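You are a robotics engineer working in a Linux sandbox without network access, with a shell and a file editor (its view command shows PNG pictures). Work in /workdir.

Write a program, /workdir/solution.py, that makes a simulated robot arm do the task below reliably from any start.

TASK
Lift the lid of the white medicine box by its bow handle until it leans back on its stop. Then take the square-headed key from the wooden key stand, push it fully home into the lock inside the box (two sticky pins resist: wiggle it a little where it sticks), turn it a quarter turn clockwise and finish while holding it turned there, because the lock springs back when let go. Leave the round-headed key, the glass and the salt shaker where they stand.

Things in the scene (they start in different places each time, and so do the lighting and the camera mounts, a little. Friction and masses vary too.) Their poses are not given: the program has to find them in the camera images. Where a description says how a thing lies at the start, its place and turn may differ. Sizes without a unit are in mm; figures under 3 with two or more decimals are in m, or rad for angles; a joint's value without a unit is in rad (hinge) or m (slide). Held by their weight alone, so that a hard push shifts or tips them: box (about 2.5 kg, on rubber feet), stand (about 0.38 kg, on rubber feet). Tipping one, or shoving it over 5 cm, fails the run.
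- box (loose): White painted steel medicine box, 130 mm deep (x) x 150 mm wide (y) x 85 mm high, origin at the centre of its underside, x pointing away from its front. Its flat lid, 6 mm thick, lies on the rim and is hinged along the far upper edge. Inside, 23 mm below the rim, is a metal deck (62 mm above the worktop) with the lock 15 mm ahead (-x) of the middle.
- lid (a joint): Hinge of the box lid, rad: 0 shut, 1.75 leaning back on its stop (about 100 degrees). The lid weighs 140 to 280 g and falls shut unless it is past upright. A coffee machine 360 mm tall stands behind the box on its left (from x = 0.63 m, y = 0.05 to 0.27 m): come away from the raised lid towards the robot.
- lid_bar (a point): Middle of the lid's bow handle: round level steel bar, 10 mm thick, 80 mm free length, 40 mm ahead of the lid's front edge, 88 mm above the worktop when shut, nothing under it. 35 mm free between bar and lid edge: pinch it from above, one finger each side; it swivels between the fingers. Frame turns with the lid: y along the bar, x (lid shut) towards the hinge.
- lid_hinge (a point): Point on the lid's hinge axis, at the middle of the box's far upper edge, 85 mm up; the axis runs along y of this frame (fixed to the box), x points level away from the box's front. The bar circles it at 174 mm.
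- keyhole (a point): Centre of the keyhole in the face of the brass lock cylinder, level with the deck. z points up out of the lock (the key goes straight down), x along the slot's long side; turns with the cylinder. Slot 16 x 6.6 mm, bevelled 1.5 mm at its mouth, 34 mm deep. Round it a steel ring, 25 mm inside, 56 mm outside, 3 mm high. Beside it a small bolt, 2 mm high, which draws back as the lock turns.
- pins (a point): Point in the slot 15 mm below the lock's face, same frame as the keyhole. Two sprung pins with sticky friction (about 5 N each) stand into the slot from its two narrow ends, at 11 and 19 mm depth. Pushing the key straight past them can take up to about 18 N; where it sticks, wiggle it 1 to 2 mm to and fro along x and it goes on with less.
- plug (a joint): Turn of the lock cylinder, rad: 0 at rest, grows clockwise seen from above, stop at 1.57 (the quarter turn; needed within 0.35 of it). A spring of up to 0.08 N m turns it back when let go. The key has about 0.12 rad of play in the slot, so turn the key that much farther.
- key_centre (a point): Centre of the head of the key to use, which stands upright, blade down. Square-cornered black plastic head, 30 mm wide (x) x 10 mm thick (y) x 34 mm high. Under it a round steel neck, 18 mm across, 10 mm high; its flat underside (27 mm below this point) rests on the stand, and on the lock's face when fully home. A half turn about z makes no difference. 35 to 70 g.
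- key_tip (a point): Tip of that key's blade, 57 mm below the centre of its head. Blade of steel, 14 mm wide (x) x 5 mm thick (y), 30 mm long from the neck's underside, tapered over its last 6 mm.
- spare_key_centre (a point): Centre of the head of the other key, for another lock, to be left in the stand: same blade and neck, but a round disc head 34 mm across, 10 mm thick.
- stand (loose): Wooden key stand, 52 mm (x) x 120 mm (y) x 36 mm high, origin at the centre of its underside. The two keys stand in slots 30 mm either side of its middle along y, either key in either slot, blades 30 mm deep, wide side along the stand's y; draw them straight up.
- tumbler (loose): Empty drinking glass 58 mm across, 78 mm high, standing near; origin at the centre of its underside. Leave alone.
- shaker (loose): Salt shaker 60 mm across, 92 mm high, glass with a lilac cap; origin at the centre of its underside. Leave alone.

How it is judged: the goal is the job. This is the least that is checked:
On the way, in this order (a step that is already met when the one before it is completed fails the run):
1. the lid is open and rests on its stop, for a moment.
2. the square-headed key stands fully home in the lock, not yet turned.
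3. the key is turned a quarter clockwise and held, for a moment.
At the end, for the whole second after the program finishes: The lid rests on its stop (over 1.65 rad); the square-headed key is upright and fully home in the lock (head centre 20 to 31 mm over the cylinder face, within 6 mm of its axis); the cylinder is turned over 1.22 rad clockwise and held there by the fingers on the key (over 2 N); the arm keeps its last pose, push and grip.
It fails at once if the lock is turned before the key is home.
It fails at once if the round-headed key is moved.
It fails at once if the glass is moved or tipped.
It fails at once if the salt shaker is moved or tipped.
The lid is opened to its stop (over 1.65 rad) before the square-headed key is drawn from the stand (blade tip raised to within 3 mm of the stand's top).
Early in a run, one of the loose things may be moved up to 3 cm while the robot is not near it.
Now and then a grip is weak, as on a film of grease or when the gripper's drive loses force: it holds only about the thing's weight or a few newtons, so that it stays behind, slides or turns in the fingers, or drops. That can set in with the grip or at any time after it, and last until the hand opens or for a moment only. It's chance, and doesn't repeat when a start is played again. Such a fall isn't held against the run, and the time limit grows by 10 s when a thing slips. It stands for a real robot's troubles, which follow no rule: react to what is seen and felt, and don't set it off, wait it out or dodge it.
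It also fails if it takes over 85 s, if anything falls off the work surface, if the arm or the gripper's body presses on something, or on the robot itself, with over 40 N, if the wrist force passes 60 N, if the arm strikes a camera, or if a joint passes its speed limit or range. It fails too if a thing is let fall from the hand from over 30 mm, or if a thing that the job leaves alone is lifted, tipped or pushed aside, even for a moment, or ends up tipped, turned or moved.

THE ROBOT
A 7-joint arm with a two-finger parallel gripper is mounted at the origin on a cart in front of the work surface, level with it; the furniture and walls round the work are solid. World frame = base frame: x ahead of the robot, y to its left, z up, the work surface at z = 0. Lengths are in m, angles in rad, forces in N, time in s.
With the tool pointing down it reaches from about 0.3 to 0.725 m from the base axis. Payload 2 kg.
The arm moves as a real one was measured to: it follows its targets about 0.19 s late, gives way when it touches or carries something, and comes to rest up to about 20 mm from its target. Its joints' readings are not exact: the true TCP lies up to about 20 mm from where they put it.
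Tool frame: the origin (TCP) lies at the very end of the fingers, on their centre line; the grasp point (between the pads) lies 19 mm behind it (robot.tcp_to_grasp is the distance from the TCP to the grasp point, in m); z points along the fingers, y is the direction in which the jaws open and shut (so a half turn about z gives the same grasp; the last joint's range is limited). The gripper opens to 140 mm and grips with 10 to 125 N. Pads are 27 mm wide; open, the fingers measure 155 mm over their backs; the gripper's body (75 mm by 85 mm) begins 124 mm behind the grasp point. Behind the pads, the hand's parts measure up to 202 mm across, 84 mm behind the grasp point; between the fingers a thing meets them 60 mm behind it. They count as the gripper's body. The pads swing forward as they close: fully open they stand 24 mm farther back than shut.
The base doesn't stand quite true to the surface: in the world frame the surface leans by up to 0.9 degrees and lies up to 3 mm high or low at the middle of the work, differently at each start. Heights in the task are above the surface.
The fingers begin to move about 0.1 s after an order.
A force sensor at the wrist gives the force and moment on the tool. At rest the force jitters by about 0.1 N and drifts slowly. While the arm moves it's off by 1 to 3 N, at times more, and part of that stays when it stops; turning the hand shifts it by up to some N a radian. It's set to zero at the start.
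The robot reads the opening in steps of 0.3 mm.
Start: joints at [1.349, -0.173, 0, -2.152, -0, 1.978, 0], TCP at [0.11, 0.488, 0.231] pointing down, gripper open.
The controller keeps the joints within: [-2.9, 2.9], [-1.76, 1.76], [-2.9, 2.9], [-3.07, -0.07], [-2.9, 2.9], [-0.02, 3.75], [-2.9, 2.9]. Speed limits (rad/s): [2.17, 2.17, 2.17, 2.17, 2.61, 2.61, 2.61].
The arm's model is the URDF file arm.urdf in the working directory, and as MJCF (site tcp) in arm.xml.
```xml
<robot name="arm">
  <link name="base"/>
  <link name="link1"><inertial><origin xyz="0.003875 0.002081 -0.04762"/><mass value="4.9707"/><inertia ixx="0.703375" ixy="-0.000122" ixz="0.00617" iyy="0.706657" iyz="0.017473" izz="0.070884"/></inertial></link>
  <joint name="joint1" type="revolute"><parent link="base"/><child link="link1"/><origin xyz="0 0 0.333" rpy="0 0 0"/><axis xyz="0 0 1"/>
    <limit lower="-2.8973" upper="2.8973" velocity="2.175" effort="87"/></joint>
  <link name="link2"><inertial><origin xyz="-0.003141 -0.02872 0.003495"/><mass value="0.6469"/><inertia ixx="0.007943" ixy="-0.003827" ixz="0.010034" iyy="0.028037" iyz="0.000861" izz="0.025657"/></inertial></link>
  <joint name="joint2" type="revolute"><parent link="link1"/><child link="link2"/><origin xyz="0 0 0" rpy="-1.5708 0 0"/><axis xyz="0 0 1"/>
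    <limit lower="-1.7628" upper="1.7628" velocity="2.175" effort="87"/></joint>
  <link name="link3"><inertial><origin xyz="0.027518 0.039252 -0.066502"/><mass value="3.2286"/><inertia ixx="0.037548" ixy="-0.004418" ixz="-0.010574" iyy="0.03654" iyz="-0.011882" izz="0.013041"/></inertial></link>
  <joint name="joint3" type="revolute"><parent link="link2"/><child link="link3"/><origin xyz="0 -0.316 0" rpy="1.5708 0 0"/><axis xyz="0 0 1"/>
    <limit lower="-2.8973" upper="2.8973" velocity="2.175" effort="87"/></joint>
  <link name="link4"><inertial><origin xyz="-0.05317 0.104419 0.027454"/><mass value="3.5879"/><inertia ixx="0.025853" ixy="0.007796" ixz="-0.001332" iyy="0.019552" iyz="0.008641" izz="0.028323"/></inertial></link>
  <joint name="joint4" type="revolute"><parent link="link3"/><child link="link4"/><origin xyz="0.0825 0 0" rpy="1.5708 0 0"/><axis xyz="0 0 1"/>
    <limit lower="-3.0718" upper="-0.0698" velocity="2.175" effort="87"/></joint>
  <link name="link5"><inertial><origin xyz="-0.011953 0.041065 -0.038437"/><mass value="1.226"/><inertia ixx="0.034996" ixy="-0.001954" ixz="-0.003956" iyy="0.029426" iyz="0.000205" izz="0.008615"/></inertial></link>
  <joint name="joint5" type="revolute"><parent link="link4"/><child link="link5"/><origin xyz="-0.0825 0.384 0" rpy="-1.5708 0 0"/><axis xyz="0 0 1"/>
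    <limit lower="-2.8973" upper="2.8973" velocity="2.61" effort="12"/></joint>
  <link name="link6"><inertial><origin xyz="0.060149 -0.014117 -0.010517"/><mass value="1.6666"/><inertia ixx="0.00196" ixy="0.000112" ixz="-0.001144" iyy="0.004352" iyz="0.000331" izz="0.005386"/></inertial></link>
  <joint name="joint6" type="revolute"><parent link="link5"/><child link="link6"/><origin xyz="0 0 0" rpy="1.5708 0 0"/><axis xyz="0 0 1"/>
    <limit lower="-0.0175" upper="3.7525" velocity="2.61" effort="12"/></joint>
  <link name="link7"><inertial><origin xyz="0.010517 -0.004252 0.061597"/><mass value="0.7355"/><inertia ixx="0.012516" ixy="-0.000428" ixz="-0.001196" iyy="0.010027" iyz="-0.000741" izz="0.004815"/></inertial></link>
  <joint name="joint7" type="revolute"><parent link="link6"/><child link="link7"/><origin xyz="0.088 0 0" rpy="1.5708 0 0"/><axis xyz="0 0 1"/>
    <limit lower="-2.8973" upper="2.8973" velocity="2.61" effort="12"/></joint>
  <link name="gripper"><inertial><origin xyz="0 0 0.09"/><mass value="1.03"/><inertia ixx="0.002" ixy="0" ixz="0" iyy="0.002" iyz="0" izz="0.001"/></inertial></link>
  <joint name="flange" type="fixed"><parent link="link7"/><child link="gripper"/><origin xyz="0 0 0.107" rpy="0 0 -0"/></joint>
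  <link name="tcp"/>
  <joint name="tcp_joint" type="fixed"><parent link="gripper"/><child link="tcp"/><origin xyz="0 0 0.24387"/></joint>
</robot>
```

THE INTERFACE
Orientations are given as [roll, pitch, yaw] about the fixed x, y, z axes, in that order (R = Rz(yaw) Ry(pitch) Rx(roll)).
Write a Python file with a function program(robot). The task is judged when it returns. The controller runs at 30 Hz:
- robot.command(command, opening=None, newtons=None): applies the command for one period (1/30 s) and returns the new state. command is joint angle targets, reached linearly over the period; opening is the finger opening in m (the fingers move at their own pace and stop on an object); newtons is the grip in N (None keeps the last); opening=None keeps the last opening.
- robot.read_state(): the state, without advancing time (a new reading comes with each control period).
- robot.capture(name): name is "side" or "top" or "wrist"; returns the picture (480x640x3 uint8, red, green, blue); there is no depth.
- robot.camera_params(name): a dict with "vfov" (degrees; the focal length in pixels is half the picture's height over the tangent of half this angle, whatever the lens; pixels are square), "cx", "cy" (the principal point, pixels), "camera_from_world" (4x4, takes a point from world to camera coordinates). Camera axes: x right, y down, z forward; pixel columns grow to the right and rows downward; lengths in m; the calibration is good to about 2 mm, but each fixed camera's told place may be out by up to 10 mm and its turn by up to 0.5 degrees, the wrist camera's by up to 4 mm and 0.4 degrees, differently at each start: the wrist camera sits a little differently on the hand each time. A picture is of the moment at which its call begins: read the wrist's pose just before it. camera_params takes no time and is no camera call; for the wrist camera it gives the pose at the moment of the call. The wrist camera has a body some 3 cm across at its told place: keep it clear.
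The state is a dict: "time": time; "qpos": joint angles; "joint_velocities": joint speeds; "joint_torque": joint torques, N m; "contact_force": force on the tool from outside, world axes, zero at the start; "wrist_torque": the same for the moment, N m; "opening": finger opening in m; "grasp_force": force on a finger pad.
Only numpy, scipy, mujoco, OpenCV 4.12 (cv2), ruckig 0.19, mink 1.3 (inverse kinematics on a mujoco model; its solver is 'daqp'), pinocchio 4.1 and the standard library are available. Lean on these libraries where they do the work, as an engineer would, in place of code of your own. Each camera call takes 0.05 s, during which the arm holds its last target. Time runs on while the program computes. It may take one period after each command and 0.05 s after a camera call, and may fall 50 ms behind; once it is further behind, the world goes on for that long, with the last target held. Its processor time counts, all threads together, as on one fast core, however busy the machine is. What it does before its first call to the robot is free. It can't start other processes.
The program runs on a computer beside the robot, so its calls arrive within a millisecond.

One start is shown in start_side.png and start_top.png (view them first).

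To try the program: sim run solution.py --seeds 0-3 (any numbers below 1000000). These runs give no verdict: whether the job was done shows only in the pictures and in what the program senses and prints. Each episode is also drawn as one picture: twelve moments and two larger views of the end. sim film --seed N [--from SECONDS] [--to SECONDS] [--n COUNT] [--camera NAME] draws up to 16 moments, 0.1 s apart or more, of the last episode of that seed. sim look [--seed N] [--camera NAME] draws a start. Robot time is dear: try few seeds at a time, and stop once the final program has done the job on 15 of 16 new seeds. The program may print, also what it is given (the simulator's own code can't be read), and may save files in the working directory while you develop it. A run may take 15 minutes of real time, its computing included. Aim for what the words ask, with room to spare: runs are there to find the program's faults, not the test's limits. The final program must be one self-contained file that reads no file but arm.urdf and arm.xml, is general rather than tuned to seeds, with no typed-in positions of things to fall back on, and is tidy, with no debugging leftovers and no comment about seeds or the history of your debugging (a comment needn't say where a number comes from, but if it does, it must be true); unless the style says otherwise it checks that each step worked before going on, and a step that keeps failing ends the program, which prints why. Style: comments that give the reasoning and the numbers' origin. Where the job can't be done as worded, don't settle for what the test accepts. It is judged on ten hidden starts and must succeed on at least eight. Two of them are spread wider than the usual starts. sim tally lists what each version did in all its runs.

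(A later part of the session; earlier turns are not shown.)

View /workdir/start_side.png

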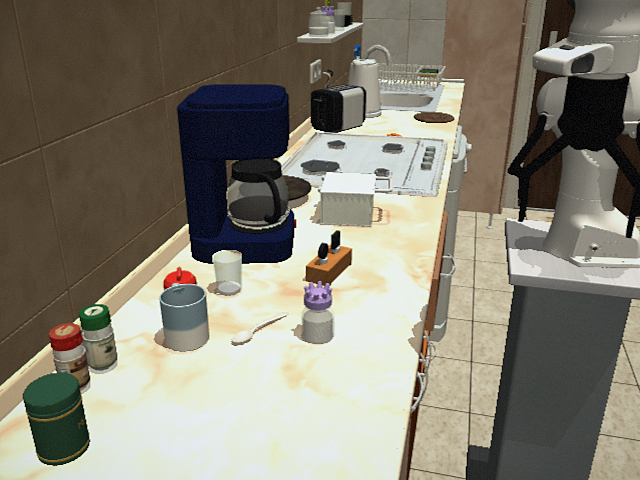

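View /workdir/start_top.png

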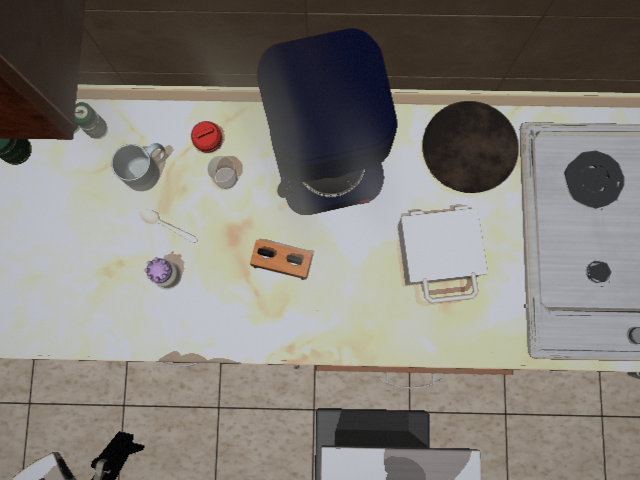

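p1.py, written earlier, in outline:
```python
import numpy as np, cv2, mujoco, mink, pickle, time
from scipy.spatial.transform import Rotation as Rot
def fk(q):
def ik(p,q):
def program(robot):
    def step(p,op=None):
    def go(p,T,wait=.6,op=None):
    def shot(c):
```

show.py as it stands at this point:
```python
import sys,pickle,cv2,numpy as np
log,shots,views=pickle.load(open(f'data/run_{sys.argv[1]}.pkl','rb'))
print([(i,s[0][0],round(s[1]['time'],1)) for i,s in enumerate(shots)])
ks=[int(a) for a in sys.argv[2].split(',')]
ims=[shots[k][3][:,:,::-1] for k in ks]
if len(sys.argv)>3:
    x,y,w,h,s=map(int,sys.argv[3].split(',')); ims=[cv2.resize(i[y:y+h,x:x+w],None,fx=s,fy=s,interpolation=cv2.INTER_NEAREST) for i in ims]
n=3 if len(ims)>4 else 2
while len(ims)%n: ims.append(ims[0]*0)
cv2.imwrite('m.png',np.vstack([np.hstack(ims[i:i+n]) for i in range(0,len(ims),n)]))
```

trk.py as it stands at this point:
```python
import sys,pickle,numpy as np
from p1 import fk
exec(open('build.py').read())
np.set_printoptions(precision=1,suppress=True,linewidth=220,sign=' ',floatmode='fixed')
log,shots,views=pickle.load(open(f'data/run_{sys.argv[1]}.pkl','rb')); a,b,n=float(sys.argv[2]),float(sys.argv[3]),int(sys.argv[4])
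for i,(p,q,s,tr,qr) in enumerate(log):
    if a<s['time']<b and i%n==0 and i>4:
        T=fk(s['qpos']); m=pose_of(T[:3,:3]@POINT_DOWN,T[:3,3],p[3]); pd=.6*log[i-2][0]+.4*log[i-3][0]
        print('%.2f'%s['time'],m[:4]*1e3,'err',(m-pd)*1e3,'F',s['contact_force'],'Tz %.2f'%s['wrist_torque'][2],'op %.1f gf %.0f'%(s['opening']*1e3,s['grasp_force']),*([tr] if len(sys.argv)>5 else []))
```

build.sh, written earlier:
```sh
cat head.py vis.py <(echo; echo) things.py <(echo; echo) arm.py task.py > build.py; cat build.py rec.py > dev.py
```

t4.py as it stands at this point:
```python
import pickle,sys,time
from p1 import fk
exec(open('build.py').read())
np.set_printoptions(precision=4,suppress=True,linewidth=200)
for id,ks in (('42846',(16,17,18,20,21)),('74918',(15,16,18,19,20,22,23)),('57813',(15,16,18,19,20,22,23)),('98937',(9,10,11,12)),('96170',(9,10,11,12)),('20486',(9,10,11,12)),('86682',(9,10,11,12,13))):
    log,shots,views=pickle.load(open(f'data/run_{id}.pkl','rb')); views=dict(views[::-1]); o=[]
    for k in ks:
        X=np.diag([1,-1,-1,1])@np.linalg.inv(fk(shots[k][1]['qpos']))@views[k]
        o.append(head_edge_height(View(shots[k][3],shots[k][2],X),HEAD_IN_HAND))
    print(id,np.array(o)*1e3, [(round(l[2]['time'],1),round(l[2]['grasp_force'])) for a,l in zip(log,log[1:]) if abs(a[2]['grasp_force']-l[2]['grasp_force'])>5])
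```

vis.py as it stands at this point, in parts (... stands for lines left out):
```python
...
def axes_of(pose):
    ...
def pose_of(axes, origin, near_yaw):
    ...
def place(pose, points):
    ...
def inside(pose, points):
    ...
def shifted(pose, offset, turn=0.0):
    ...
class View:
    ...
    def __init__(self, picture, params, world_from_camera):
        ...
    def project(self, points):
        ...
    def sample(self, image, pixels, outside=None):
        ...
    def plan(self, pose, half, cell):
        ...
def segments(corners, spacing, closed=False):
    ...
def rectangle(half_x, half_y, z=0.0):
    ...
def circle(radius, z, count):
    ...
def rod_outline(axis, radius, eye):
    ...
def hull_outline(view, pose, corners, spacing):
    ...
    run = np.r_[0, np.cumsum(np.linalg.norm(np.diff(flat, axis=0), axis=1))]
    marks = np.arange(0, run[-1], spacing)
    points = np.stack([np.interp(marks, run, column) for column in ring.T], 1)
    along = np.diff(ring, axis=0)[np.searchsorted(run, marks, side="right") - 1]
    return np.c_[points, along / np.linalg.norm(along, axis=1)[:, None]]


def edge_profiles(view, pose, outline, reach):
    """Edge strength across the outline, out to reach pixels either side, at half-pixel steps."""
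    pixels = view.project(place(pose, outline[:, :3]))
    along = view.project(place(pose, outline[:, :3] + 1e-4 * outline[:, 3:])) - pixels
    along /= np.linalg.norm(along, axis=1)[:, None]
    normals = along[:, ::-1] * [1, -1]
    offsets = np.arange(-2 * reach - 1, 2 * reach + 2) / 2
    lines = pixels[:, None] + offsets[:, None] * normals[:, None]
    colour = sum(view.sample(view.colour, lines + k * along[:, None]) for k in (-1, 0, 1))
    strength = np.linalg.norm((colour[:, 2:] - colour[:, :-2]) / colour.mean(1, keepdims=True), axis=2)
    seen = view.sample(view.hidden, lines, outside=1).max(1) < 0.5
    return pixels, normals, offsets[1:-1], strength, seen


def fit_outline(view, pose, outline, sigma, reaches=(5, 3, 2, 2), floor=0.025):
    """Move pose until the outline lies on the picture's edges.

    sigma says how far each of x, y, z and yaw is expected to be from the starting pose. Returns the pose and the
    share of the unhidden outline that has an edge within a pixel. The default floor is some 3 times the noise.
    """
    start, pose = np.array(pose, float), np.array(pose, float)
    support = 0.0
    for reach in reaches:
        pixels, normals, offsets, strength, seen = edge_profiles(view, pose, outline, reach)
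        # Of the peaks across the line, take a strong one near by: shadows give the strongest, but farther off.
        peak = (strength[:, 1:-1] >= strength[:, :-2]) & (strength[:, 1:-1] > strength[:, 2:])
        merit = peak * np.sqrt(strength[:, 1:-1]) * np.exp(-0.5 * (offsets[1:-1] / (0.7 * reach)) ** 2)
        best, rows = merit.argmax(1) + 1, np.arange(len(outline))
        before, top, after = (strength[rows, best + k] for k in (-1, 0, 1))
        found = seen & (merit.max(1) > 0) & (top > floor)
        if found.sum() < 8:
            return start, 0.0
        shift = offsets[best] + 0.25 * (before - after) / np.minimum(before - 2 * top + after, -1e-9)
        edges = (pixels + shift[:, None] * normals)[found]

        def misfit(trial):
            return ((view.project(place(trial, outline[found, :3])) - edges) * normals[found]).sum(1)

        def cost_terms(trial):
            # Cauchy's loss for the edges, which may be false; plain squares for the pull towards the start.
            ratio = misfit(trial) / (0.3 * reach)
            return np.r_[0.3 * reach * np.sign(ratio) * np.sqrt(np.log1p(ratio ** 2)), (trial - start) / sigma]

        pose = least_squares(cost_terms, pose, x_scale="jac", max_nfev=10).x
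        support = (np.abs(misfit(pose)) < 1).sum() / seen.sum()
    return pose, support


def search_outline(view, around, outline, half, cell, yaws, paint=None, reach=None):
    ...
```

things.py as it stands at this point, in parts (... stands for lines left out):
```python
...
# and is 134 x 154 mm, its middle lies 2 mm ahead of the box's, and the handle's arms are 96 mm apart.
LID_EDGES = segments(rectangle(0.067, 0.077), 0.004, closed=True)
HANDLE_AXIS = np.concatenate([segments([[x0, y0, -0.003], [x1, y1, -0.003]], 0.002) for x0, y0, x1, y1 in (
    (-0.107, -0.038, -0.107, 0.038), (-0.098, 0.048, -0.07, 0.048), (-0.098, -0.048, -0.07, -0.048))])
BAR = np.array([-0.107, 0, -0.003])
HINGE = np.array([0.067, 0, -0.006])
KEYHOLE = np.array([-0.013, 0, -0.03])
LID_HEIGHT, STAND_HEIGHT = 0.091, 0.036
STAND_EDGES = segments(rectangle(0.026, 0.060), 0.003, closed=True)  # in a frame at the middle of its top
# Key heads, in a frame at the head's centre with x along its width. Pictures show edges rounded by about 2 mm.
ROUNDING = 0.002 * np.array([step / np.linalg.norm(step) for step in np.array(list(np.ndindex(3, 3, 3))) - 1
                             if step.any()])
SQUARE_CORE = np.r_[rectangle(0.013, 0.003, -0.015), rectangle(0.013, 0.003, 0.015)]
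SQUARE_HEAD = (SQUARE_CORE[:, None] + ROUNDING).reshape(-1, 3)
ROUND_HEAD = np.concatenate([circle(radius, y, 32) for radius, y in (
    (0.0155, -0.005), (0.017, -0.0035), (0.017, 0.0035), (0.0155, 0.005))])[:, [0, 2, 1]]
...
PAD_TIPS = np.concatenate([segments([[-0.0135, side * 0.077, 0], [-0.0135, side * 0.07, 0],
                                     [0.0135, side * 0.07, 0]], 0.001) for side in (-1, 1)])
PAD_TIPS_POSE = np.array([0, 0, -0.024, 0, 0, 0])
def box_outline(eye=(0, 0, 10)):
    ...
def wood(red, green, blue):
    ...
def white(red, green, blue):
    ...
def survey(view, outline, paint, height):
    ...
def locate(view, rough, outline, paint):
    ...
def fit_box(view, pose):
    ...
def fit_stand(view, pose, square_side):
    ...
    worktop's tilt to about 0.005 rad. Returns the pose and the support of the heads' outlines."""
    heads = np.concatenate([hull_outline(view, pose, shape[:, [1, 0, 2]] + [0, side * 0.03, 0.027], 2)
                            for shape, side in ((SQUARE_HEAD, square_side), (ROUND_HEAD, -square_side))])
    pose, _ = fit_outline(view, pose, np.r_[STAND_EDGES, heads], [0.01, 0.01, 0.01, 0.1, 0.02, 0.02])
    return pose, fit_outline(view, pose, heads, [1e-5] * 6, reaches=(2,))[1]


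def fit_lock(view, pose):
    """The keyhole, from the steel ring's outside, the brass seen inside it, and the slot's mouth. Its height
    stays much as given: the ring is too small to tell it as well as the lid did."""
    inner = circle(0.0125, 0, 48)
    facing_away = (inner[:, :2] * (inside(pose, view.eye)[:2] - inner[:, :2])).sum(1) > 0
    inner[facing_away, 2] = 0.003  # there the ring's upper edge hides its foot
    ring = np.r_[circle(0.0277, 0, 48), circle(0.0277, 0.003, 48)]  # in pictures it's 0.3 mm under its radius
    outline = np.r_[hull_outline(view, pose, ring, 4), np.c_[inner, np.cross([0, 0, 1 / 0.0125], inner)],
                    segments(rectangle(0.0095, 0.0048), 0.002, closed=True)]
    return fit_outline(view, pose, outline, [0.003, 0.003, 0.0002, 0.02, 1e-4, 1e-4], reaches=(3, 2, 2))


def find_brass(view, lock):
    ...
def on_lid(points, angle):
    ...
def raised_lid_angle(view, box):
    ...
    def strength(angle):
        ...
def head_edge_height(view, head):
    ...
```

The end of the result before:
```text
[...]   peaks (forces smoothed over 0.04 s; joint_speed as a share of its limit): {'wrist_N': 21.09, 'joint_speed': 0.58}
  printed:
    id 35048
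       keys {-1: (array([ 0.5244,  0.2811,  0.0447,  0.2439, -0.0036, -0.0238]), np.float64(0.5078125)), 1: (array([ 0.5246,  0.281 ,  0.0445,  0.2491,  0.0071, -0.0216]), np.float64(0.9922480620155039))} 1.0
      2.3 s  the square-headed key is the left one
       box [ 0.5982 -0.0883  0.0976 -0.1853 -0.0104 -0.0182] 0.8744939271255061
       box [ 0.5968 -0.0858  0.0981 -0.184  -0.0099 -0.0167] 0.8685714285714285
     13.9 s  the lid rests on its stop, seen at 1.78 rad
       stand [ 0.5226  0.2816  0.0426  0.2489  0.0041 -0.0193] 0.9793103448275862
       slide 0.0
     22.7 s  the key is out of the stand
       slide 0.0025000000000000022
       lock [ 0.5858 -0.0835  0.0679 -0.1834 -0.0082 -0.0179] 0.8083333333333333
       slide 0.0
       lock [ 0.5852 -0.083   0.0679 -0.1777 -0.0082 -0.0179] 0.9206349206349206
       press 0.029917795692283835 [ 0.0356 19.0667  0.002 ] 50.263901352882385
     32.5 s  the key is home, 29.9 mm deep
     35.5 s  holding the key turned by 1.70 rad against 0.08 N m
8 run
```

```bash
cd /workdir; cat > t8.py <<'E'
import pickle,sys,time,glob
from p1 import fk
exec(open('build.py').read())
exec('def draw'+open('t1.py').read().split('def draw')[1].split('def fing')[0])
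np.set_printoptions(precision=4,suppress=True,linewidth=200)
L={'98937':([0.5666,-0.1028,0.0715,-0.0119,-0.0319,-0.025],29.7),'86682':([0.5914,-0.073,0.0751,-0.1675,-0.0337,-0.019],31.4),'25598':([0.5297,-0.0958,0.0661,-0.0138,-0.0088,-0.037],30.6),'59600':([0.5438,-0.125,0.0671,0.0693,-0.022,-0.0108],29.5),'63911':([0.5499,-0.1421,0.0676,-0.0904,-0.0218,-0.0382],32),
'00829':([0.5741,-0.1298,0.069,-0.0689,-0.0079,-0.0109],28.7),'47480':([0.585,-0.1282,0.0688,-0.0588,-0.013,-0.0347],29.9),'34054':([0.5346,-0.0353,0.0669,0.0628,-0.0147,-0.0209],26.9),'21863':([0.5069,-0.117,0.0695,0.1783,-0.0193,-0.0235],28.8),'60007':([0.4898,-0.1725,0.0649,0.0618,-0.0351,-0.0234],27.8),'37529':([0.5192,-0.0466,0.0678,-0.123,-0.0157,-0.0229],26.1),'51570':([0.5053,-0.096,0.0671,0.1093,-0.0054,-0.0193],29),'35048':([0.5852,-0.083,0.0679,-0.1777,-0.0082,-0.0179],29.9)}
if __name__=='__main__':
  plans=[]
  for id,(lock,d) in L.items():
    log,shots,views=pickle.load(open(f'data/run_{id}.pkl','rb')); views=dict(views[::-1]); lock=np.array(lock); o=[]
    for k in (11,12):
        v=View(shots[k][3],shots[k][2],views[k]); v.hidden[300:]=1; v.hidden[240:,280:390]=1; p=shifted(lock,[.015,0,.023])
        r,su=fit_outline(v,p,segments(rectangle(.065,.075),.003,True),[.003,.003,.01,.1,.001,.001]); o+=[round((r-p)[2]*1e3,1)]
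        pl=v.sample(v.colour,v.plan(lock,360,.00025))[:,:,1]
        if k==11 and len(plans)<4: plans.append(v.sample(v.picture,v.plan(lock,360,.00025))[:,:,::-1])
        pr=np.median(pl[230:400],0); rid=cv2.GaussianBlur(pr[None],(0,0),5)[0]-pr; rid/=pr
        a=80+rid[80:140].argmax(); b=580+rid[580:640].argmax(); pr=np.median(pl[:,180:540],1); rid=(cv2.GaussianBlur(pr[None],(0,0),5)[0]-pr)/pr; c=190+rid[190:250].argmax()
        o+=[((a-360)/4,(b-360)/4,(c-360)/4)]
    print(id,'true dz %.1f'%(30-d),o)
  cv2.imwrite('m.png',np.vstack([np.hstack(plans[:2]),np.hstack(plans[2:])]))
E
python t8.py | sed 's/np.float64//g'; cp m.png m2.png; python show.py 34054 4,5,11,12; python trk.py 37529 27 31 3
```

View /workdir/m2.png

View /workdir/m.png

```text
98937 true dz 0.3 [(-1.8), ((-62.5), (61.75), (-34.25)), (-1.5), ((-62.0), (62.5), (-35.0))]
86682 true dz -1.4 [(-4.2), ((-62.0), (61.75), (-34.25)), (-3.7), ((-61.25), (62.25), (-35.0))]
25598 true dz -0.6 [(-4.1), ((-62.5), (61.5), (-34.5)), (-3.5), ((-61.75), (62.25), (-35.0))]
59600 true dz 0.5 [(-2.4), ((-62.5), (61.5), (-34.75)), (-0.4), ((-62.0), (62.25), (-35.0))]
63911 true dz -2.0 [(-8.5), ((-62.25), (62.0), (-34.5)), (-1.8), ((-61.75), (62.5), (-35.0))]
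00829 true dz 1.3 [(-0.8), ((-63.25), (61.25), (-34.75)), (-0.5), ((-62.5), (62.25), (-35.0))]
47480 true dz 0.1 [(-1.9), ((-62.75), (61.75), (-34.5)), (-0.8), ((-62.0), (62.25), (-35.25))]
34054 true dz 3.1 [(1.2), ((-63.0), (62.25), (-34.5)), (1.5), ((-62.5), (63.0), (-35.0))]
21863 true dz 1.2 [(-1.8), ((-62.5), (61.75), (-35.0)), (-1.1), ((-62.25), (62.5), (-34.75))]
60007 true dz 2.2 [(-1.4), ((-63.0), (62.0), (-34.5)), (-0.5), ((-62.25), (62.75), (-35.0))]
37529 true dz 3.9 [(-1.1), ((-62.5), (61.75), (-34.5)), (-0.6), ((-62.0), (62.5), (-35.5))]
51570 true dz 1.0 [(-3.1), ((-63.0), (61.25), (-35.0)), (-0.3), ((-62.5), (62.0), (-35.0))]
35048 true dz 0.1 [(-3.4), ((-62.25), (61.75), (-34.75)), (-2.2), ((-62.0), (62.25), (-35.25))]
[(0, 't', 0.0), (1, 'w', 0.3), (2, 'w', 2.5), (3, 'w', 2.6), (4, 'w', 4.7), (5, 'w', 6.2), (6, 'w', 13.7), (7, 'w', 17.0), (8, 'w', 18.0), (9, 'w', 19.5), (10, 'w', 20.2), (11, 'w', 25.9), (12, 'w', 26.8)]
27.09 [ 515.8  -45.7  111.6 -122.9] err [-2.3  0.1  1.1  0.0  0.2  3.0] F [ 0.7  0.7 -0.9] Tz -0.04 op 7.7 gf 56
27.19 [ 515.5  -45.7  110.1 -122.9] err [-2.6  0.2  1.7  0.1  0.2  2.6] F [ 1.0  1.3 -0.7] Tz -0.05 op 7.7 gf 56
27.29 [ 516.3  -45.7  108.8 -122.8] err [-1.9  0.2  2.3  0.2  0.1  0.4] F [ 1.7  1.0  0.1] Tz -0.05 op 7.7 gf 56
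27.39 [ 516.7  -45.7  107.1 -122.7] err [-1.6  0.2  2.7  0.2  0.1 -0.5] F [ 1.7  1.0 -0.5] Tz -0.05 op 7.7 gf 56
27.49 [ 516.6  -45.7  104.7 -122.6] err [-1.7  0.3  2.3  0.3  0.2 -0.1] F [ 1.7  1.1 -0.3] Tz -0.05 op 7.7 gf 56
27.59 [ 516.7  -45.6  101.7 -122.5] err [-1.7  0.4  1.2  0.4  0.3  0.1] F [ 1.4  1.1 -0.2] Tz -0.05 op 7.7 gf 56
27.69 [ 516.8  -45.6   98.9 -122.4] err [-1.6  0.4  0.5  0.5  0.5  0.8] F [ 1.2  1.2 -0.3] Tz -0.04 op 7.7 gf 56
27.79 [ 516.8  -45.6   97.8 -122.5] err [-1.6  0.5  1.3  0.5  0.6  1.3] F [ 0.8  1.8  0.5] Tz -0.05 op 7.7 gf 56
27.89 [ 516.8  -45.6   97.3 -122.5] err [-1.7  0.5  2.8  0.5  0.6  1.1] F [ 0.8  1.2  0.9] Tz -0.05 op 7.7 gf 56
27.99 [ 516.8  -45.6   96.5 -122.4] err [-1.7  0.6  4.0  0.6  0.5  0.4] F [ 0.8  1.0  1.2] Tz -0.05 op 7.7 gf 56
28.09 [ 516.7  -45.6   95.7 -122.3] err [-1.8  0.6  4.0  0.6  0.5 -0.0] F [ 1.4  1.4  1.7] Tz -0.05 op 7.7 gf 56
28.19 [ 516.6  -45.5   93.8 -122.2] err [-1.9  0.6  2.9  0.7  0.6  0.0] F [ 0.7  1.2  1.8] Tz -0.04 op 7.7 gf 56
28.29 [ 516.9  -45.5   92.3 -122.3] err [-1.6  0.7  3.1  0.7  0.6 -0.1] F [ 0.3  0.8  6.6] Tz -0.04 op 7.7 gf 56
28.39 [ 517.3  -45.6   91.7 -122.3] err [-1.5  0.7  4.3  0.7  0.6 -1.0] F [ 0.7  1.1  5.6] Tz -0.04 op 7.7 gf 56
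28.49 [ 517.6  -45.6   90.6 -122.2] err [-2.5  0.8  3.7  0.8  0.7 -0.4] F [ 1.3  1.7  5.1] Tz -0.05 op 7.7 gf 56
28.59 [ 517.1  -45.5   87.8 -122.1] err [-2.2  0.8  1.9  0.9  0.8 -0.3] F [ 3.3  1.1  1.6] Tz -0.04 op 7.7 gf 56
28.69 [ 517.2  -45.4   84.4 -121.8] err [-0.2  0.8  0.5  1.2  0.4 -8.0] F [-1.4  2.4 16.8] Tz -0.05 op 7.7 gf 58
28.79 [ 517.5  -45.4   84.7 -121.8] err [ 0.0  0.8  2.8  1.1  0.3 -8.7] F [-0.4  1.5  8.6] Tz -0.06 op 7.7 gf 57
28.89 [ 518.0  -45.5   84.7 -121.9] err [-1.3  1.0  4.7  1.1  0.3 -8.9] F [-3.9  2.0 11.3] Tz -0.06 op 7.7 gf 57
28.99 [ 517.5  -45.4   84.6 -121.9] err [-3.2  1.1  4.9  1.0  0.5 -5.7] F [ 0.2  1.8  7.8] Tz -0.06 op 7.7 gf 56
29.09 [ 517.2  -45.4   84.6 -121.9] err [-2.2  1.0  4.9  1.1  0.5 -5.7] F [ 2.2  1.3  5.9] Tz -0.04 op 7.7 gf 56
29.19 [ 517.2  -45.4   84.5 -121.8] err [-0.1  0.8  4.9  1.1  0.5 -6.9] F [ 1.5  1.4  8.7] Tz -0.05 op 7.7 gf 57
29.29 [ 517.4  -45.4   84.5 -121.8] err [ 0.2  0.8  5.0  1.1  0.5 -6.9] F [-0.5  1.4 11.4] Tz -0.06 op 7.7 gf 57
29.39 [ 517.4  -45.4   84.5 -121.8] err [-1.8  1.0  4.9  1.1  0.7 -3.2] F [-0.8  1.4 12.1] Tz -0.05 op 7.7 gf 57
29.49 [ 517.5  -45.5   84.4 -121.9] err [-3.3  1.1  4.8  1.0  0.9 -0.4] F [-0.6  1.6 13.0] Tz -0.05 op 7.7 gf 57
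29.59 [ 517.2  -45.4   84.4 -121.9] err [-2.3  1.0  4.9  1.0  0.8 -1.2] F [  2.1   1.7  12.9] Tz -0.05 op 7.7 gf 57
29.69 [ 517.1  -45.4   84.3 -121.9] err [-0.2  0.8  4.9  1.1  0.6 -4.6] F [  1.9   1.4  14.3] Tz -0.06 op 7.7 gf 57
29.79 [ 517.2  -45.4   84.3 -121.9] err [ 0.1  0.8  5.0  1.1  0.6 -5.3] F [-0.3  1.4 17.4] Tz -0.05 op 7.7 gf 57
29.89 [ 517.3  -45.4   84.2 -122.0] err [-2.0  1.0  4.9  1.0  0.8 -1.9] F [-0.8  1.2 18.1] Tz -0.05 op 7.7 gf 58
29.99 [ 517.3  -45.4   84.2 -121.9] err [-3.5  1.2  4.9  1.1  0.9  0.7] F [-0.7  1.7 19.0] Tz -0.06 op 7.7 gf 58
30.09 [ 517.0  -45.4   84.1 -121.9] err [-2.5  1.0  4.9  1.0  0.9 -0.3] F [  1.6   1.4  19.3] Tz -0.05 op 7.7 gf 58
30.19 [ 516.9  -45.4   84.0 -121.9] err [-0.4  0.8  4.9  1.1  0.7 -4.1] F [  1.0   1.4  20.8] Tz -0.04 op 7.7 gf 58
30.29 [ 517.1  -45.4   84.0 -121.9] err [-0.1  0.7  5.0  1.0  0.6 -4.9] F [-0.8  1.7 23.3] Tz -0.05 op 7.7 gf 58
30.39 [ 517.2  -45.4   84.1 -121.9] err [-2.1  1.0  4.8  1.1  0.8 -1.4] F [-0.8  1.6 22.2] Tz -0.05 op 7.7 gf 58
30.49 [ 517.2  -45.4   84.2 -122.0] err [-3.2  1.1  4.3  1.0  0.9  0.6] F [  0.5   1.6  17.9] Tz -0.05 op 7.7 gf 58
30.59 [ 517.0  -45.4   84.4 -121.9] err [-2.1  0.9  3.4  1.0  0.9  0.3] F [ 3.8  1.3  9.5] Tz -0.04 op 7.7 gf 57
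30.69 [ 517.2  -45.5   84.6 -122.0] err [-1.2  0.8  2.2  1.0  0.9 -0.0] F [ 3.5  1.1  5.1] Tz -0.04 op 7.7 gf 56
30.79 [ 517.4  -45.5   84.7 -122.0] err [-1.2  0.8  1.4  1.0  0.8 -0.5] F [ 2.6  1.2  1.4] Tz -0.04 op 7.7 gf 56
30.89 [ 517.4  -45.4   84.8 -121.9] err [-1.3  0.8  1.0  1.1  0.8 -0.5] F [ 2.6  1.2  1.2] Tz -0.04 op 7.7 gf 56
30.99 [ 517.5  -45.5   84.8 -122.0] err [-1.1  0.8  1.0  1.0  0.8 -0.7] F [ 0.5  1.7 -0.0] Tz -0.04 op 17.7 gf 0
```

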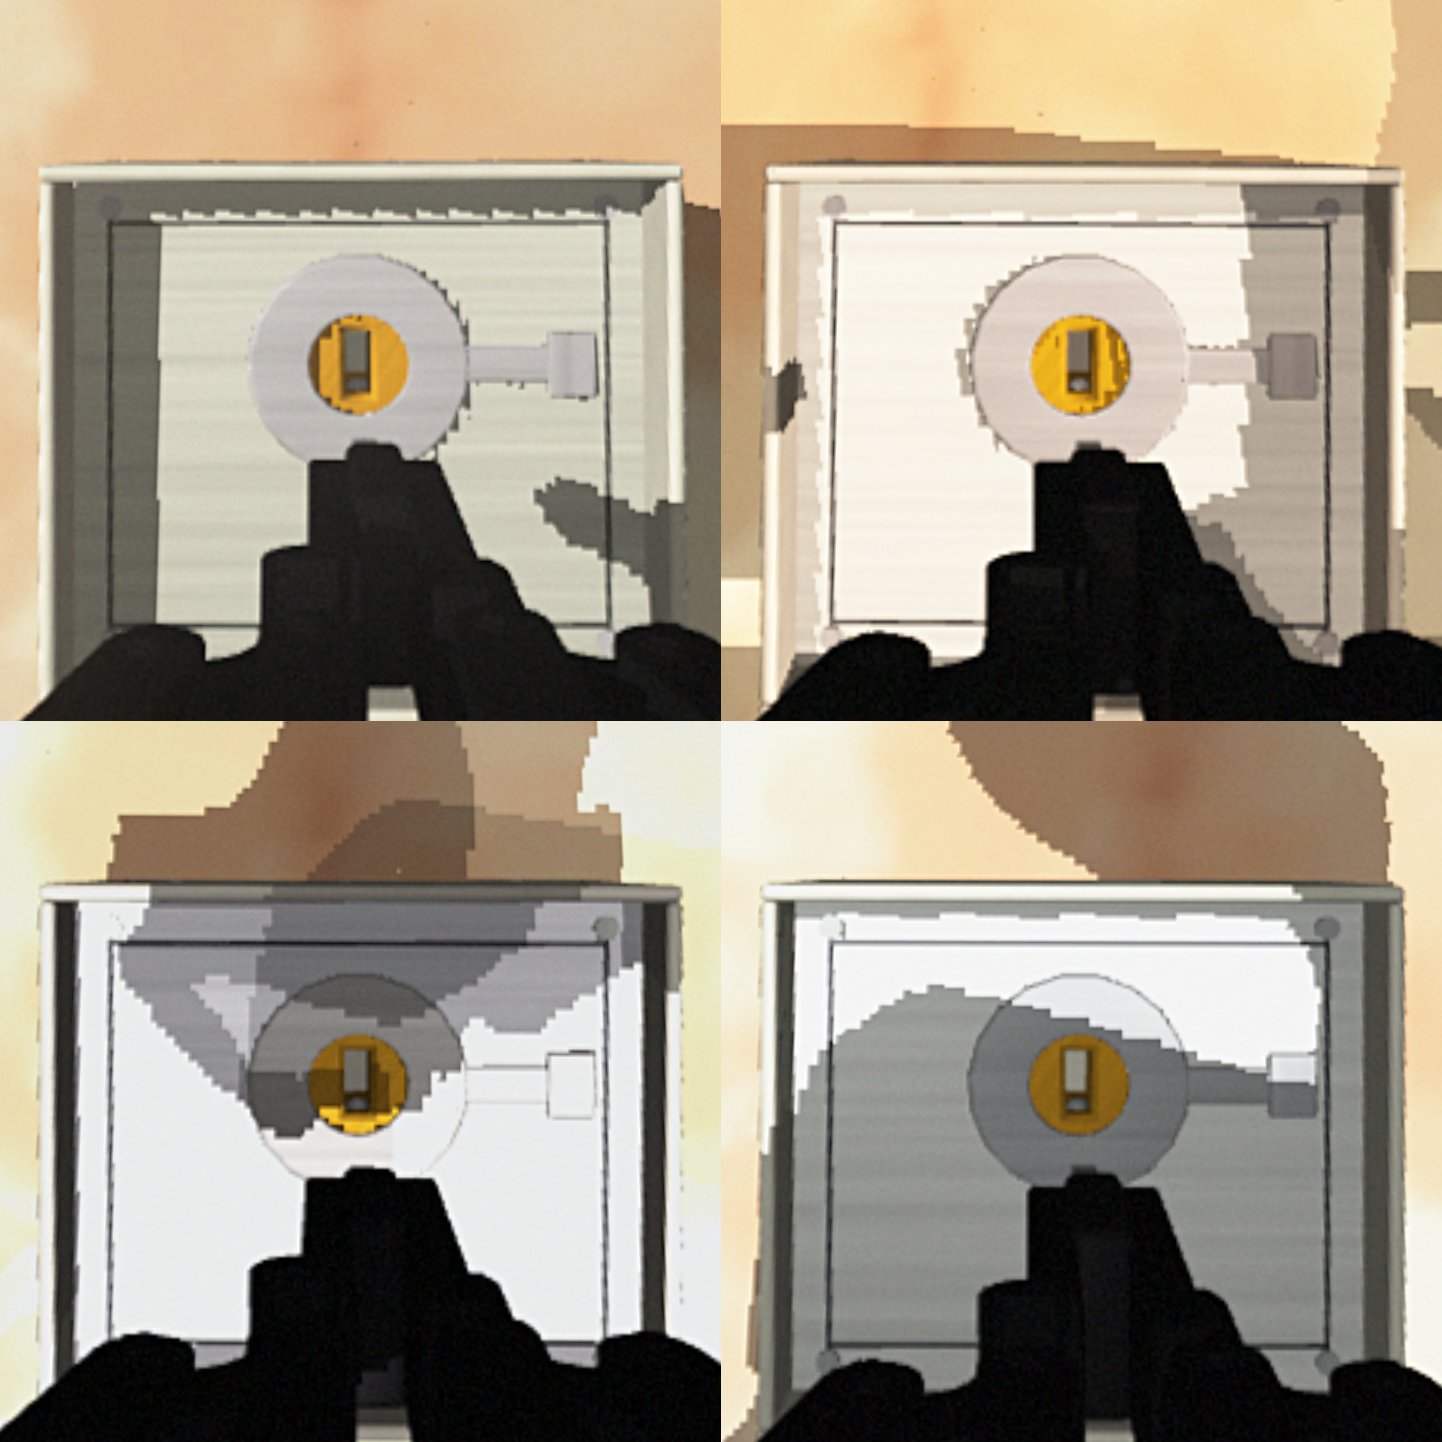

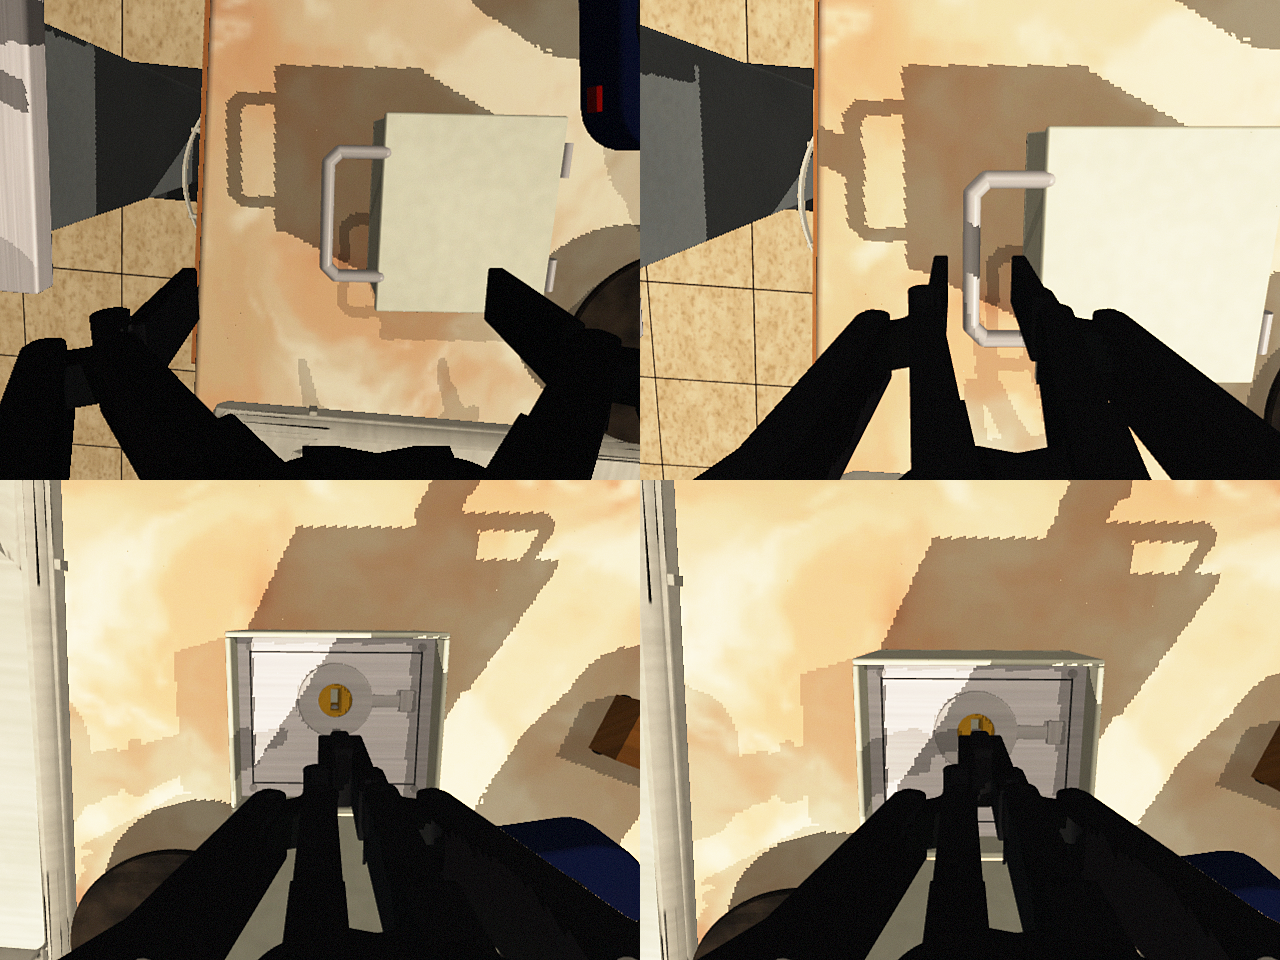

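```bash
cd /workdir; python - <<'E'
s=open('vis.py').read()
s=s.replace('''def edge_profiles(view, pose, outline, reach):
    """Edge strength across the outline, out to reach pixels either side, at half-pixel steps."""''','''def edge_profiles(view, pose, outline, reach, thin=False):
    """Strength of an edge, or with thin of a fine dark line, across the outline: out to reach pixels either
    side, at half-pixel steps."""''')
s=s.replace("np.arange(-2 * reach - 1, 2 * reach + 2) / 2","np.arange(-2 * reach - 3, 2 * reach + 4) / 2")
s=s.replace('''    strength = np.linalg.norm((colour[:, 2:] - colour[:, :-2]) / colour.mean(1, keepdims=True), axis=2)
    seen = view.sample(view.hidden, lines, outside=1).max(1) < 0.5
    return pixels, normals, offsets[1:-1], strength, seen''','''    colour /= colour.mean(1, keepdims=True)
    if thin:
        strength = np.maximum(np.minimum(colour[:, :-6], colour[:, 6:]) - colour[:, 3:-3], 0).mean(2)
    else:
        strength = np.linalg.norm(colour[:, 4:-2] - colour[:, 2:-4], axis=2)
    seen = view.sample(view.hidden, lines, outside=1).max(1) < 0.5
    return pixels, normals, offsets[3:-3], strength, seen''')
s=s.replace("floor=0.025):","thin=False):").replace("edge_profiles(view, pose, outline, reach)\n","edge_profiles(view, pose, outline, reach, thin)\n").replace("(top > floor)","(top > 0.025)  # a few times the noise")
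s=s.replace('''    sigma says how far each of x, y, z and yaw is expected to be from the starting pose. Returns the pose and the
    share of the unhidden outline that has an edge within a pixel. The default floor is some 3 times the noise.''','''    sigma says how far each of the pose's six numbers is expected to be from its starting value. Returns the pose
    and its support: the share of the unhidden outline that has an edge within a pixel.''')
open('vis.py','w').write(s)
s=open('things.py').read()
a=s.index('def fit_lock'); b=s.index('    inner = circle')
s=s[:a]+'''def fit_lock(view, pose):
    """The keyhole. The groove round the deck, being large, gives height and turn; the place comes from the steel
    ring's outside, the brass seen inside it, and the slot's mouth."""
    grooved, support = fit_outline(view, pose, DECK_GROOVE, [0.003, 0.003, 0.01, 0.1, 1e-4, 1e-4], thin=True)
    if support > 0.6:
        pose = grooved
'''+s[b:]
s=s.replace("[0.003, 0.003, 0.0002, 0.02, 1e-4, 1e-4]","[0.003, 0.003, 1e-4, 0.002, 1e-4, 1e-4]")
s=s.replace("LID_HEIGHT, STAND","""# A dark groove, measured at 100 x 124 mm, runs round the deck; here in the keyhole's frame.
DECK_GROOVE = segments(rectangle(0.05, 0.0621) + [0.015, 0, 0], 0.002, closed=True)
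LID_HEIGHT, STAND""")
open('things.py','w').write(s)
E
bash build.sh
cat > t9.py <<'E'
exec(open('t8.py').read().split("if __name__")[0])
for id,(lock,d) in L.items():
    log,shots,views=pickle.load(open(f'data/run_{id}.pkl','rb')); views=dict(views[::-1]); lock=np.array(lock); o=[]; p=lock+[0.002,-.002,.003,.03,0,0]
    for k in (11,12):
        v=View(shots[k][3],shots[k][2],views[k]); v.hidden[246:]=1
        if k==11: p=find_brass(v,p)
        g=fit_outline(v,p,DECK_GROOVE,[0.003, 0.003, 0.01, 0.1, 1e-4, 1e-4],thin=True)[1]
        p,su=fit_lock(v,p); o+=[((p-lock)[:4]*1e3).round(1),round(g,2),round(su,2)]
    print(id,'true dz %.1f'%(30-d),*o)
E
python t9.py; python trk.py 34054 31.5 35 2
```

```text
98937 true dz 0.3 [ 0.7 -0.5  0.2  2.4] 1.0 0.85 [-0.1  0.1  0.4  2.4] 1.0 0.8
86682 true dz -1.4 [ 1.1 -0.6 -1.8 -5.4] 1.0 0.88 [ 0.3 -0.1 -1.5 -5.8] 1.0 0.94
25598 true dz -0.6 [ 0.7 -0.6 -0.8 -1.3] 1.0 0.84 [ 0.1 -0.  -0.5 -0.2] 1.0 0.89
59600 true dz 0.5 [ 0.6 -0.6  0.1 -2.9] 1.0 0.84 [-0.   0.   0.3 -2.9] 1.0 0.89
63911 true dz -2.0 [ 0.5 -0.5  0.1  2.3] 1.0 0.79 [-0.1 -0.   0.5  0.7] 1.0 0.92
00829 true dz 1.3 [ 0.3 -0.8  0.7 -4. ] 1.0 0.8 [-0.2 -0.   1.  -1.7] 1.0 0.88
47480 true dz 0.1 [ 0.3 -0.5  0.5  3.9] 0.87 0.86 [-0.2  0.   0.9  4.3] 0.89 0.94
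34054 true dz 3.1 [ 0.3 -0.6  2.8 -6.4] 1.0 0.84 [-0.5 -0.2  3.1 -6.5] 1.0 0.86
21863 true dz 1.2 [ 0.3 -0.4  0.9 -4.6] 1.0 0.84 [-0.2  0.   1.  -4.2] 1.0 0.86
60007 true dz 2.2 [ 0.2 -0.7  1.6 -4.9] 1.0 0.87 [-0.3 -0.   1.7 -5.2] 1.0 0.88
37529 true dz 3.9 [ 0.4 -0.5  0.4 -6.4] 1.0 0.84 [-0.1  0.1  0.7 -4.6] 1.0 0.88
51570 true dz 1.0 [ 0.2 -0.7  0.6  1.1] 1.0 0.9 [-0.1 -0.   0.8  4.1] 1.0 0.83
35048 true dz 0.1 [ 0.6 -0.5 -0.1 -6.4] 1.0 0.81 [ 0.   0.   0.2 -6.7] 0.99 0.93
31.55 [532.7 -34.3  82.9  64.7] err [-1.6  0.8  1.5  1.9  0.7 -0.7] F [ 2.5  1.8  4.0] Tz 0.00 op 8.4 gf 50
31.62 [532.8 -34.3  83.0  64.6] err [-1.4  0.8  1.2  1.8  0.7 -0.9] F [ 2.5  1.6  2.2] Tz -0.01 op 8.1 gf 50
31.68 [532.8 -34.3  83.0  64.7] err [-1.4  0.8  1.0  1.9  0.6 -0.9] F [ 2.8  1.8  1.9] Tz -0.01 op 8.1 gf 50
31.75 [532.9 -34.3  83.1  64.6] err [-1.3  0.8  1.1  1.8  0.7 -1.1] F [ 0.7  1.7 -1.3] Tz -0.02 op 14.2 gf 0
31.82 [532.8 -34.3  83.1  64.6] err [-1.4  0.8  1.1  1.8  0.7 -1.0] F [ 1.7  1.8 -0.5] Tz -0.00 op 18.0 gf 0
31.88 [532.9 -34.3  83.1  64.7] err [-1.3  0.8  1.1  1.9  0.6 -1.1] F [ 1.8  2.1 -0.1] Tz -0.01 op 18.0 gf 0
31.95 [532.8 -34.3  83.1  64.6] err [-1.4  0.8  1.0  1.8  0.6 -1.0] F [ 1.8  1.7  0.4] Tz -0.01 op 18.0 gf 0
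32.02 [532.8 -34.3  83.1  64.6] err [-1.4  0.8  1.1  1.8  0.6 -1.0] F [ 1.8  1.6 -0.1] Tz -0.01 op 18.0 gf 0
32.08 [532.9 -34.2  83.1  64.7] err [-1.3  0.9  1.1  1.9  0.7 -1.0] F [ 1.5  1.3 -0.3] Tz -0.01 op 13.8 gf 0
32.15 [532.9 -34.3  83.1  64.6] err [-1.3  0.8  1.0  1.8  0.6 -1.0] F [ 1.8  1.9 -0.6] Tz -0.01 op 12.9 gf 0
32.22 [532.9 -34.3  83.1  64.6] err [-1.3  0.8  1.1  1.8  0.7 -1.1] F [ 1.7  1.5 -0.4] Tz -0.01 op 12.9 gf 0
32.28 [532.9 -34.3  83.1  64.6] err [-1.3  0.8  1.1  1.9  0.7 -1.0] F [ 1.5  1.8 -0.3] Tz -0.01 op 12.9 gf 0
32.35 [532.9 -34.3  83.1  64.6] err [-1.3  0.8  1.1  1.8  0.7 -1.1] F [ 1.8  1.7 -0.5] Tz -0.01 op 12.9 gf 0
32.42 [532.7 -34.3  82.8  64.6] err [-0.2 -0.0  0.5 -0.0 -0.0  0.5] F [ 2.1  1.4 -0.2] Tz -0.01 op 12.9 gf 0
32.48 [532.0 -34.2  82.3  64.6] err [-0.9  0.1  1.0 -0.0  0.1  1.7] F [ 1.7  1.8 -0.3] Tz -0.01 op 12.9 gf 0
32.55 [531.5 -34.2  81.9  64.7] err [-1.4  0.1  1.6  0.0  0.1  2.5] F [ 1.9  1.2 -0.1] Tz -0.01 op 12.9 gf 0
32.62 [531.2 -34.2  81.5  64.6] err [-1.7  0.1  2.2  0.0  0.2  2.8] F [ 1.9  1.6  0.0] Tz 0.00 op 12.9 gf 0
32.68 [531.4 -34.2  81.2  64.7] err [-1.6  0.2  2.9  0.1  0.1  1.8] F [ 1.6  1.6  0.3] Tz -0.00 op 12.9 gf 1
32.75 [531.5 -34.2  81.1  64.7] err [-1.5  0.1  3.8  0.0  0.1  1.0] F [ 1.3  1.3  1.0] Tz -0.00 op 12.9 gf 1
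32.82 [531.7 -34.2  81.0  64.7] err [-1.3  0.2  4.7  0.0  0.1  0.3] F [ 2.0  1.6  1.4] Tz -0.00 op 12.9 gf 1
32.88 [531.9 -34.2  80.9  64.7] err [-1.1  0.2  5.6  0.1  0.0 -0.6] F [ 1.7  1.4  2.2] Tz -0.00 op 12.9 gf 1
32.95 [532.1 -34.2  80.8  64.7] err [-1.0  0.2  6.5  0.1  0.0 -1.3] F [ 1.4  1.7  2.8] Tz -0.00 op 12.9 gf 2
33.02 [532.2 -34.2  80.8  64.7] err [-0.9  0.2  7.5  0.1 -0.0 -1.8] F [ 0.9  1.6  3.4] Tz -0.01 op 12.9 gf 2
33.08 [532.2 -34.2  80.7  64.7] err [-0.8  0.2  8.4  0.1 -0.0 -2.1] F [ 0.3  1.5  4.1] Tz -0.01 op 12.9 gf 2
33.15 [532.3 -34.2  80.7  64.7] err [-0.8  0.2  9.4  0.1 -0.0 -2.3] F [ 0.5  1.4  5.0] Tz -0.02 op 12.9 gf 3
33.22 [532.3 -34.2  80.8  64.6] err [-0.8  0.2  9.6 -0.0 -0.0 -2.5] F [ 0.2  1.9  4.0] Tz -0.01 op 12.9 gf 2
33.28 [532.4 -34.2  80.9  64.8] err [-0.6  0.2  8.9  0.1 -0.0 -2.6] F [ 0.9  1.5  1.2] Tz -0.00 op 12.9 gf 1
33.35 [532.4 -34.2  81.0  64.7] err [-0.6  0.2  7.3  0.1 -0.0 -2.3] F [ 1.2  1.5 -0.0] Tz 0.00 op 12.9 gf 0
33.42 [532.3 -34.2  81.0  64.7] err [-0.5  0.1  5.3  0.1 -0.1 -1.7] F [ 1.4  1.4  0.3] Tz -0.01 op 12.9 gf 0
33.48 [532.2 -34.2  81.1  64.7] err [-0.4  0.1  3.4  0.1 -0.1 -1.2] F [ 1.6  1.6 -0.4] Tz -0.01 op 12.9 gf 0
33.55 [531.9 -34.2  81.6  64.8] err [-0.5  0.1  1.9  0.1 -0.0 -0.4] F [ 1.8  1.5 -0.8] Tz -0.01 op 12.9 gf 0
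33.62 [531.6 -34.2  82.5  64.6] err [-0.7  0.0  0.9 -0.0 -0.0  0.1] F [ 2.4  1.8 -0.1] Tz -0.01 op 12.9 gf 0
33.68 [531.4 -34.2  83.7  64.6] err [-0.8 -0.0  0.6 -0.1 -0.1  0.3] F [ 2.1  1.3  0.2] Tz -0.01 op 12.9 gf 0
33.75 [531.3 -34.2  84.4  64.6] err [-0.9 -0.0  0.7 -0.1 -0.1  0.2] F [ 1.6  1.1 -0.1] Tz 0.00 op 12.9 gf 0
33.82 [531.3 -34.2  84.4  64.6] err [-0.9 -0.0  0.7 -0.1 -0.1  0.3] F [ 1.6  1.4 -0.5] Tz -0.00 op 12.9 gf 0
33.88 [531.3 -34.2  84.4  64.6] err [-0.9 -0.0  0.7 -0.1 -0.1  0.3] F [ 2.1  1.1 -0.5] Tz -0.00 op 12.9 gf 0
33.95 [531.3 -34.2  84.4  64.6] err [-0.9 -0.0  0.7 -0.1 -0.1  0.3] F [ 1.8  1.2 -0.3] Tz 0.00 op 12.9 gf 0
34.02 [531.3 -34.2  84.4  64.6] err [-0.9 -0.0  0.7 -0.1 -0.1  0.3] F [ 1.8  1.1 -0.3] Tz -0.00 op 12.9 gf 0
34.08 [531.3 -34.2  84.6  64.6] err [-0.8 -0.0  0.8 -0.1 -0.1  0.0] F [ 0.5  1.8  0.8] Tz -0.00 op 8.1 gf 50
34.15 [531.4 -34.2  84.6  64.6] err [-0.8 -0.0  0.8 -0.1 -0.1 -0.0] F [ 0.8  1.8  1.2] Tz -0.00 op 8.1 gf 50
34.22 [531.4 -34.2  84.6  64.6] err [-0.8 -0.1  0.8 -0.1 -0.1 -0.0] F [ 0.9  1.8  1.5] Tz -0.00 op 8.1 gf 50
34.28 [531.4 -34.2  84.6  64.6] err [-0.8 -0.0  0.9 -0.1 -0.1 -0.1] F [ 0.8  1.7  1.0] Tz -0.00 op 8.1 gf 50
34.35 [531.6 -34.3  84.5  64.4] err [-1.8  0.4  1.1  0.9  0.3 -1.5] F [-3.2  3.1  3.0] Tz 0.00 op 8.1 gf 50
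34.42 [531.7 -34.5  84.4  64.5] err [-2.4  0.6  2.3  1.7  0.5  1.4] F [ 0.1  1.8  3.6] Tz -0.00 op 8.1 gf 50
34.48 [531.5 -34.5  84.4  64.5] err [-2.9  0.6  3.7  1.8  0.4  1.4] F [ 0.5  1.4  3.2] Tz -0.00 op 8.1 gf 50
34.55 [531.5 -34.5  84.4  64.4] err [-2.8  0.6  4.8  1.6  0.5  1.4] F [ 0.8  1.5  2.9] Tz -0.01 op 8.1 gf 50
34.62 [531.5 -34.5  84.4  64.5] err [-2.7  0.7  4.9  1.7  0.4  1.4] F [ 0.7  1.4  3.4] Tz -0.00 op 8.1 gf 50
34.68 [531.5 -34.5  84.4  64.4] err [-2.7  0.6  5.0  1.6  0.4  1.3] F [ 0.6  1.5  3.2] Tz -0.01 op 8.1 gf 50
34.75 [531.5 -34.5  84.4  64.4] err [-2.8  0.6  4.9  1.7  0.5  1.5] F [ 0.7  1.5  4.1] Tz -0.01 op 8.1 gf 50
34.82 [531.5 -34.5  84.3  64.4] err [-2.8  0.6  4.9  1.6  0.5  1.6] F [ 0.3  1.7  4.9] Tz -0.01 op 8.1 gf 51
34.88 [531.5 -34.5  84.2  64.5] err [-3.1  0.6  4.8  1.7  0.4  1.6] F [ 0.5  1.6  6.4] Tz -0.01 op 8.1 gf 51
34.95 [531.5 -34.5  84.2  64.5] err [-3.7  0.6  4.8  1.7  0.5  2.1] F [-0.0  1.7  7.2] Tz -0.01 op 8.1 gf 51
```

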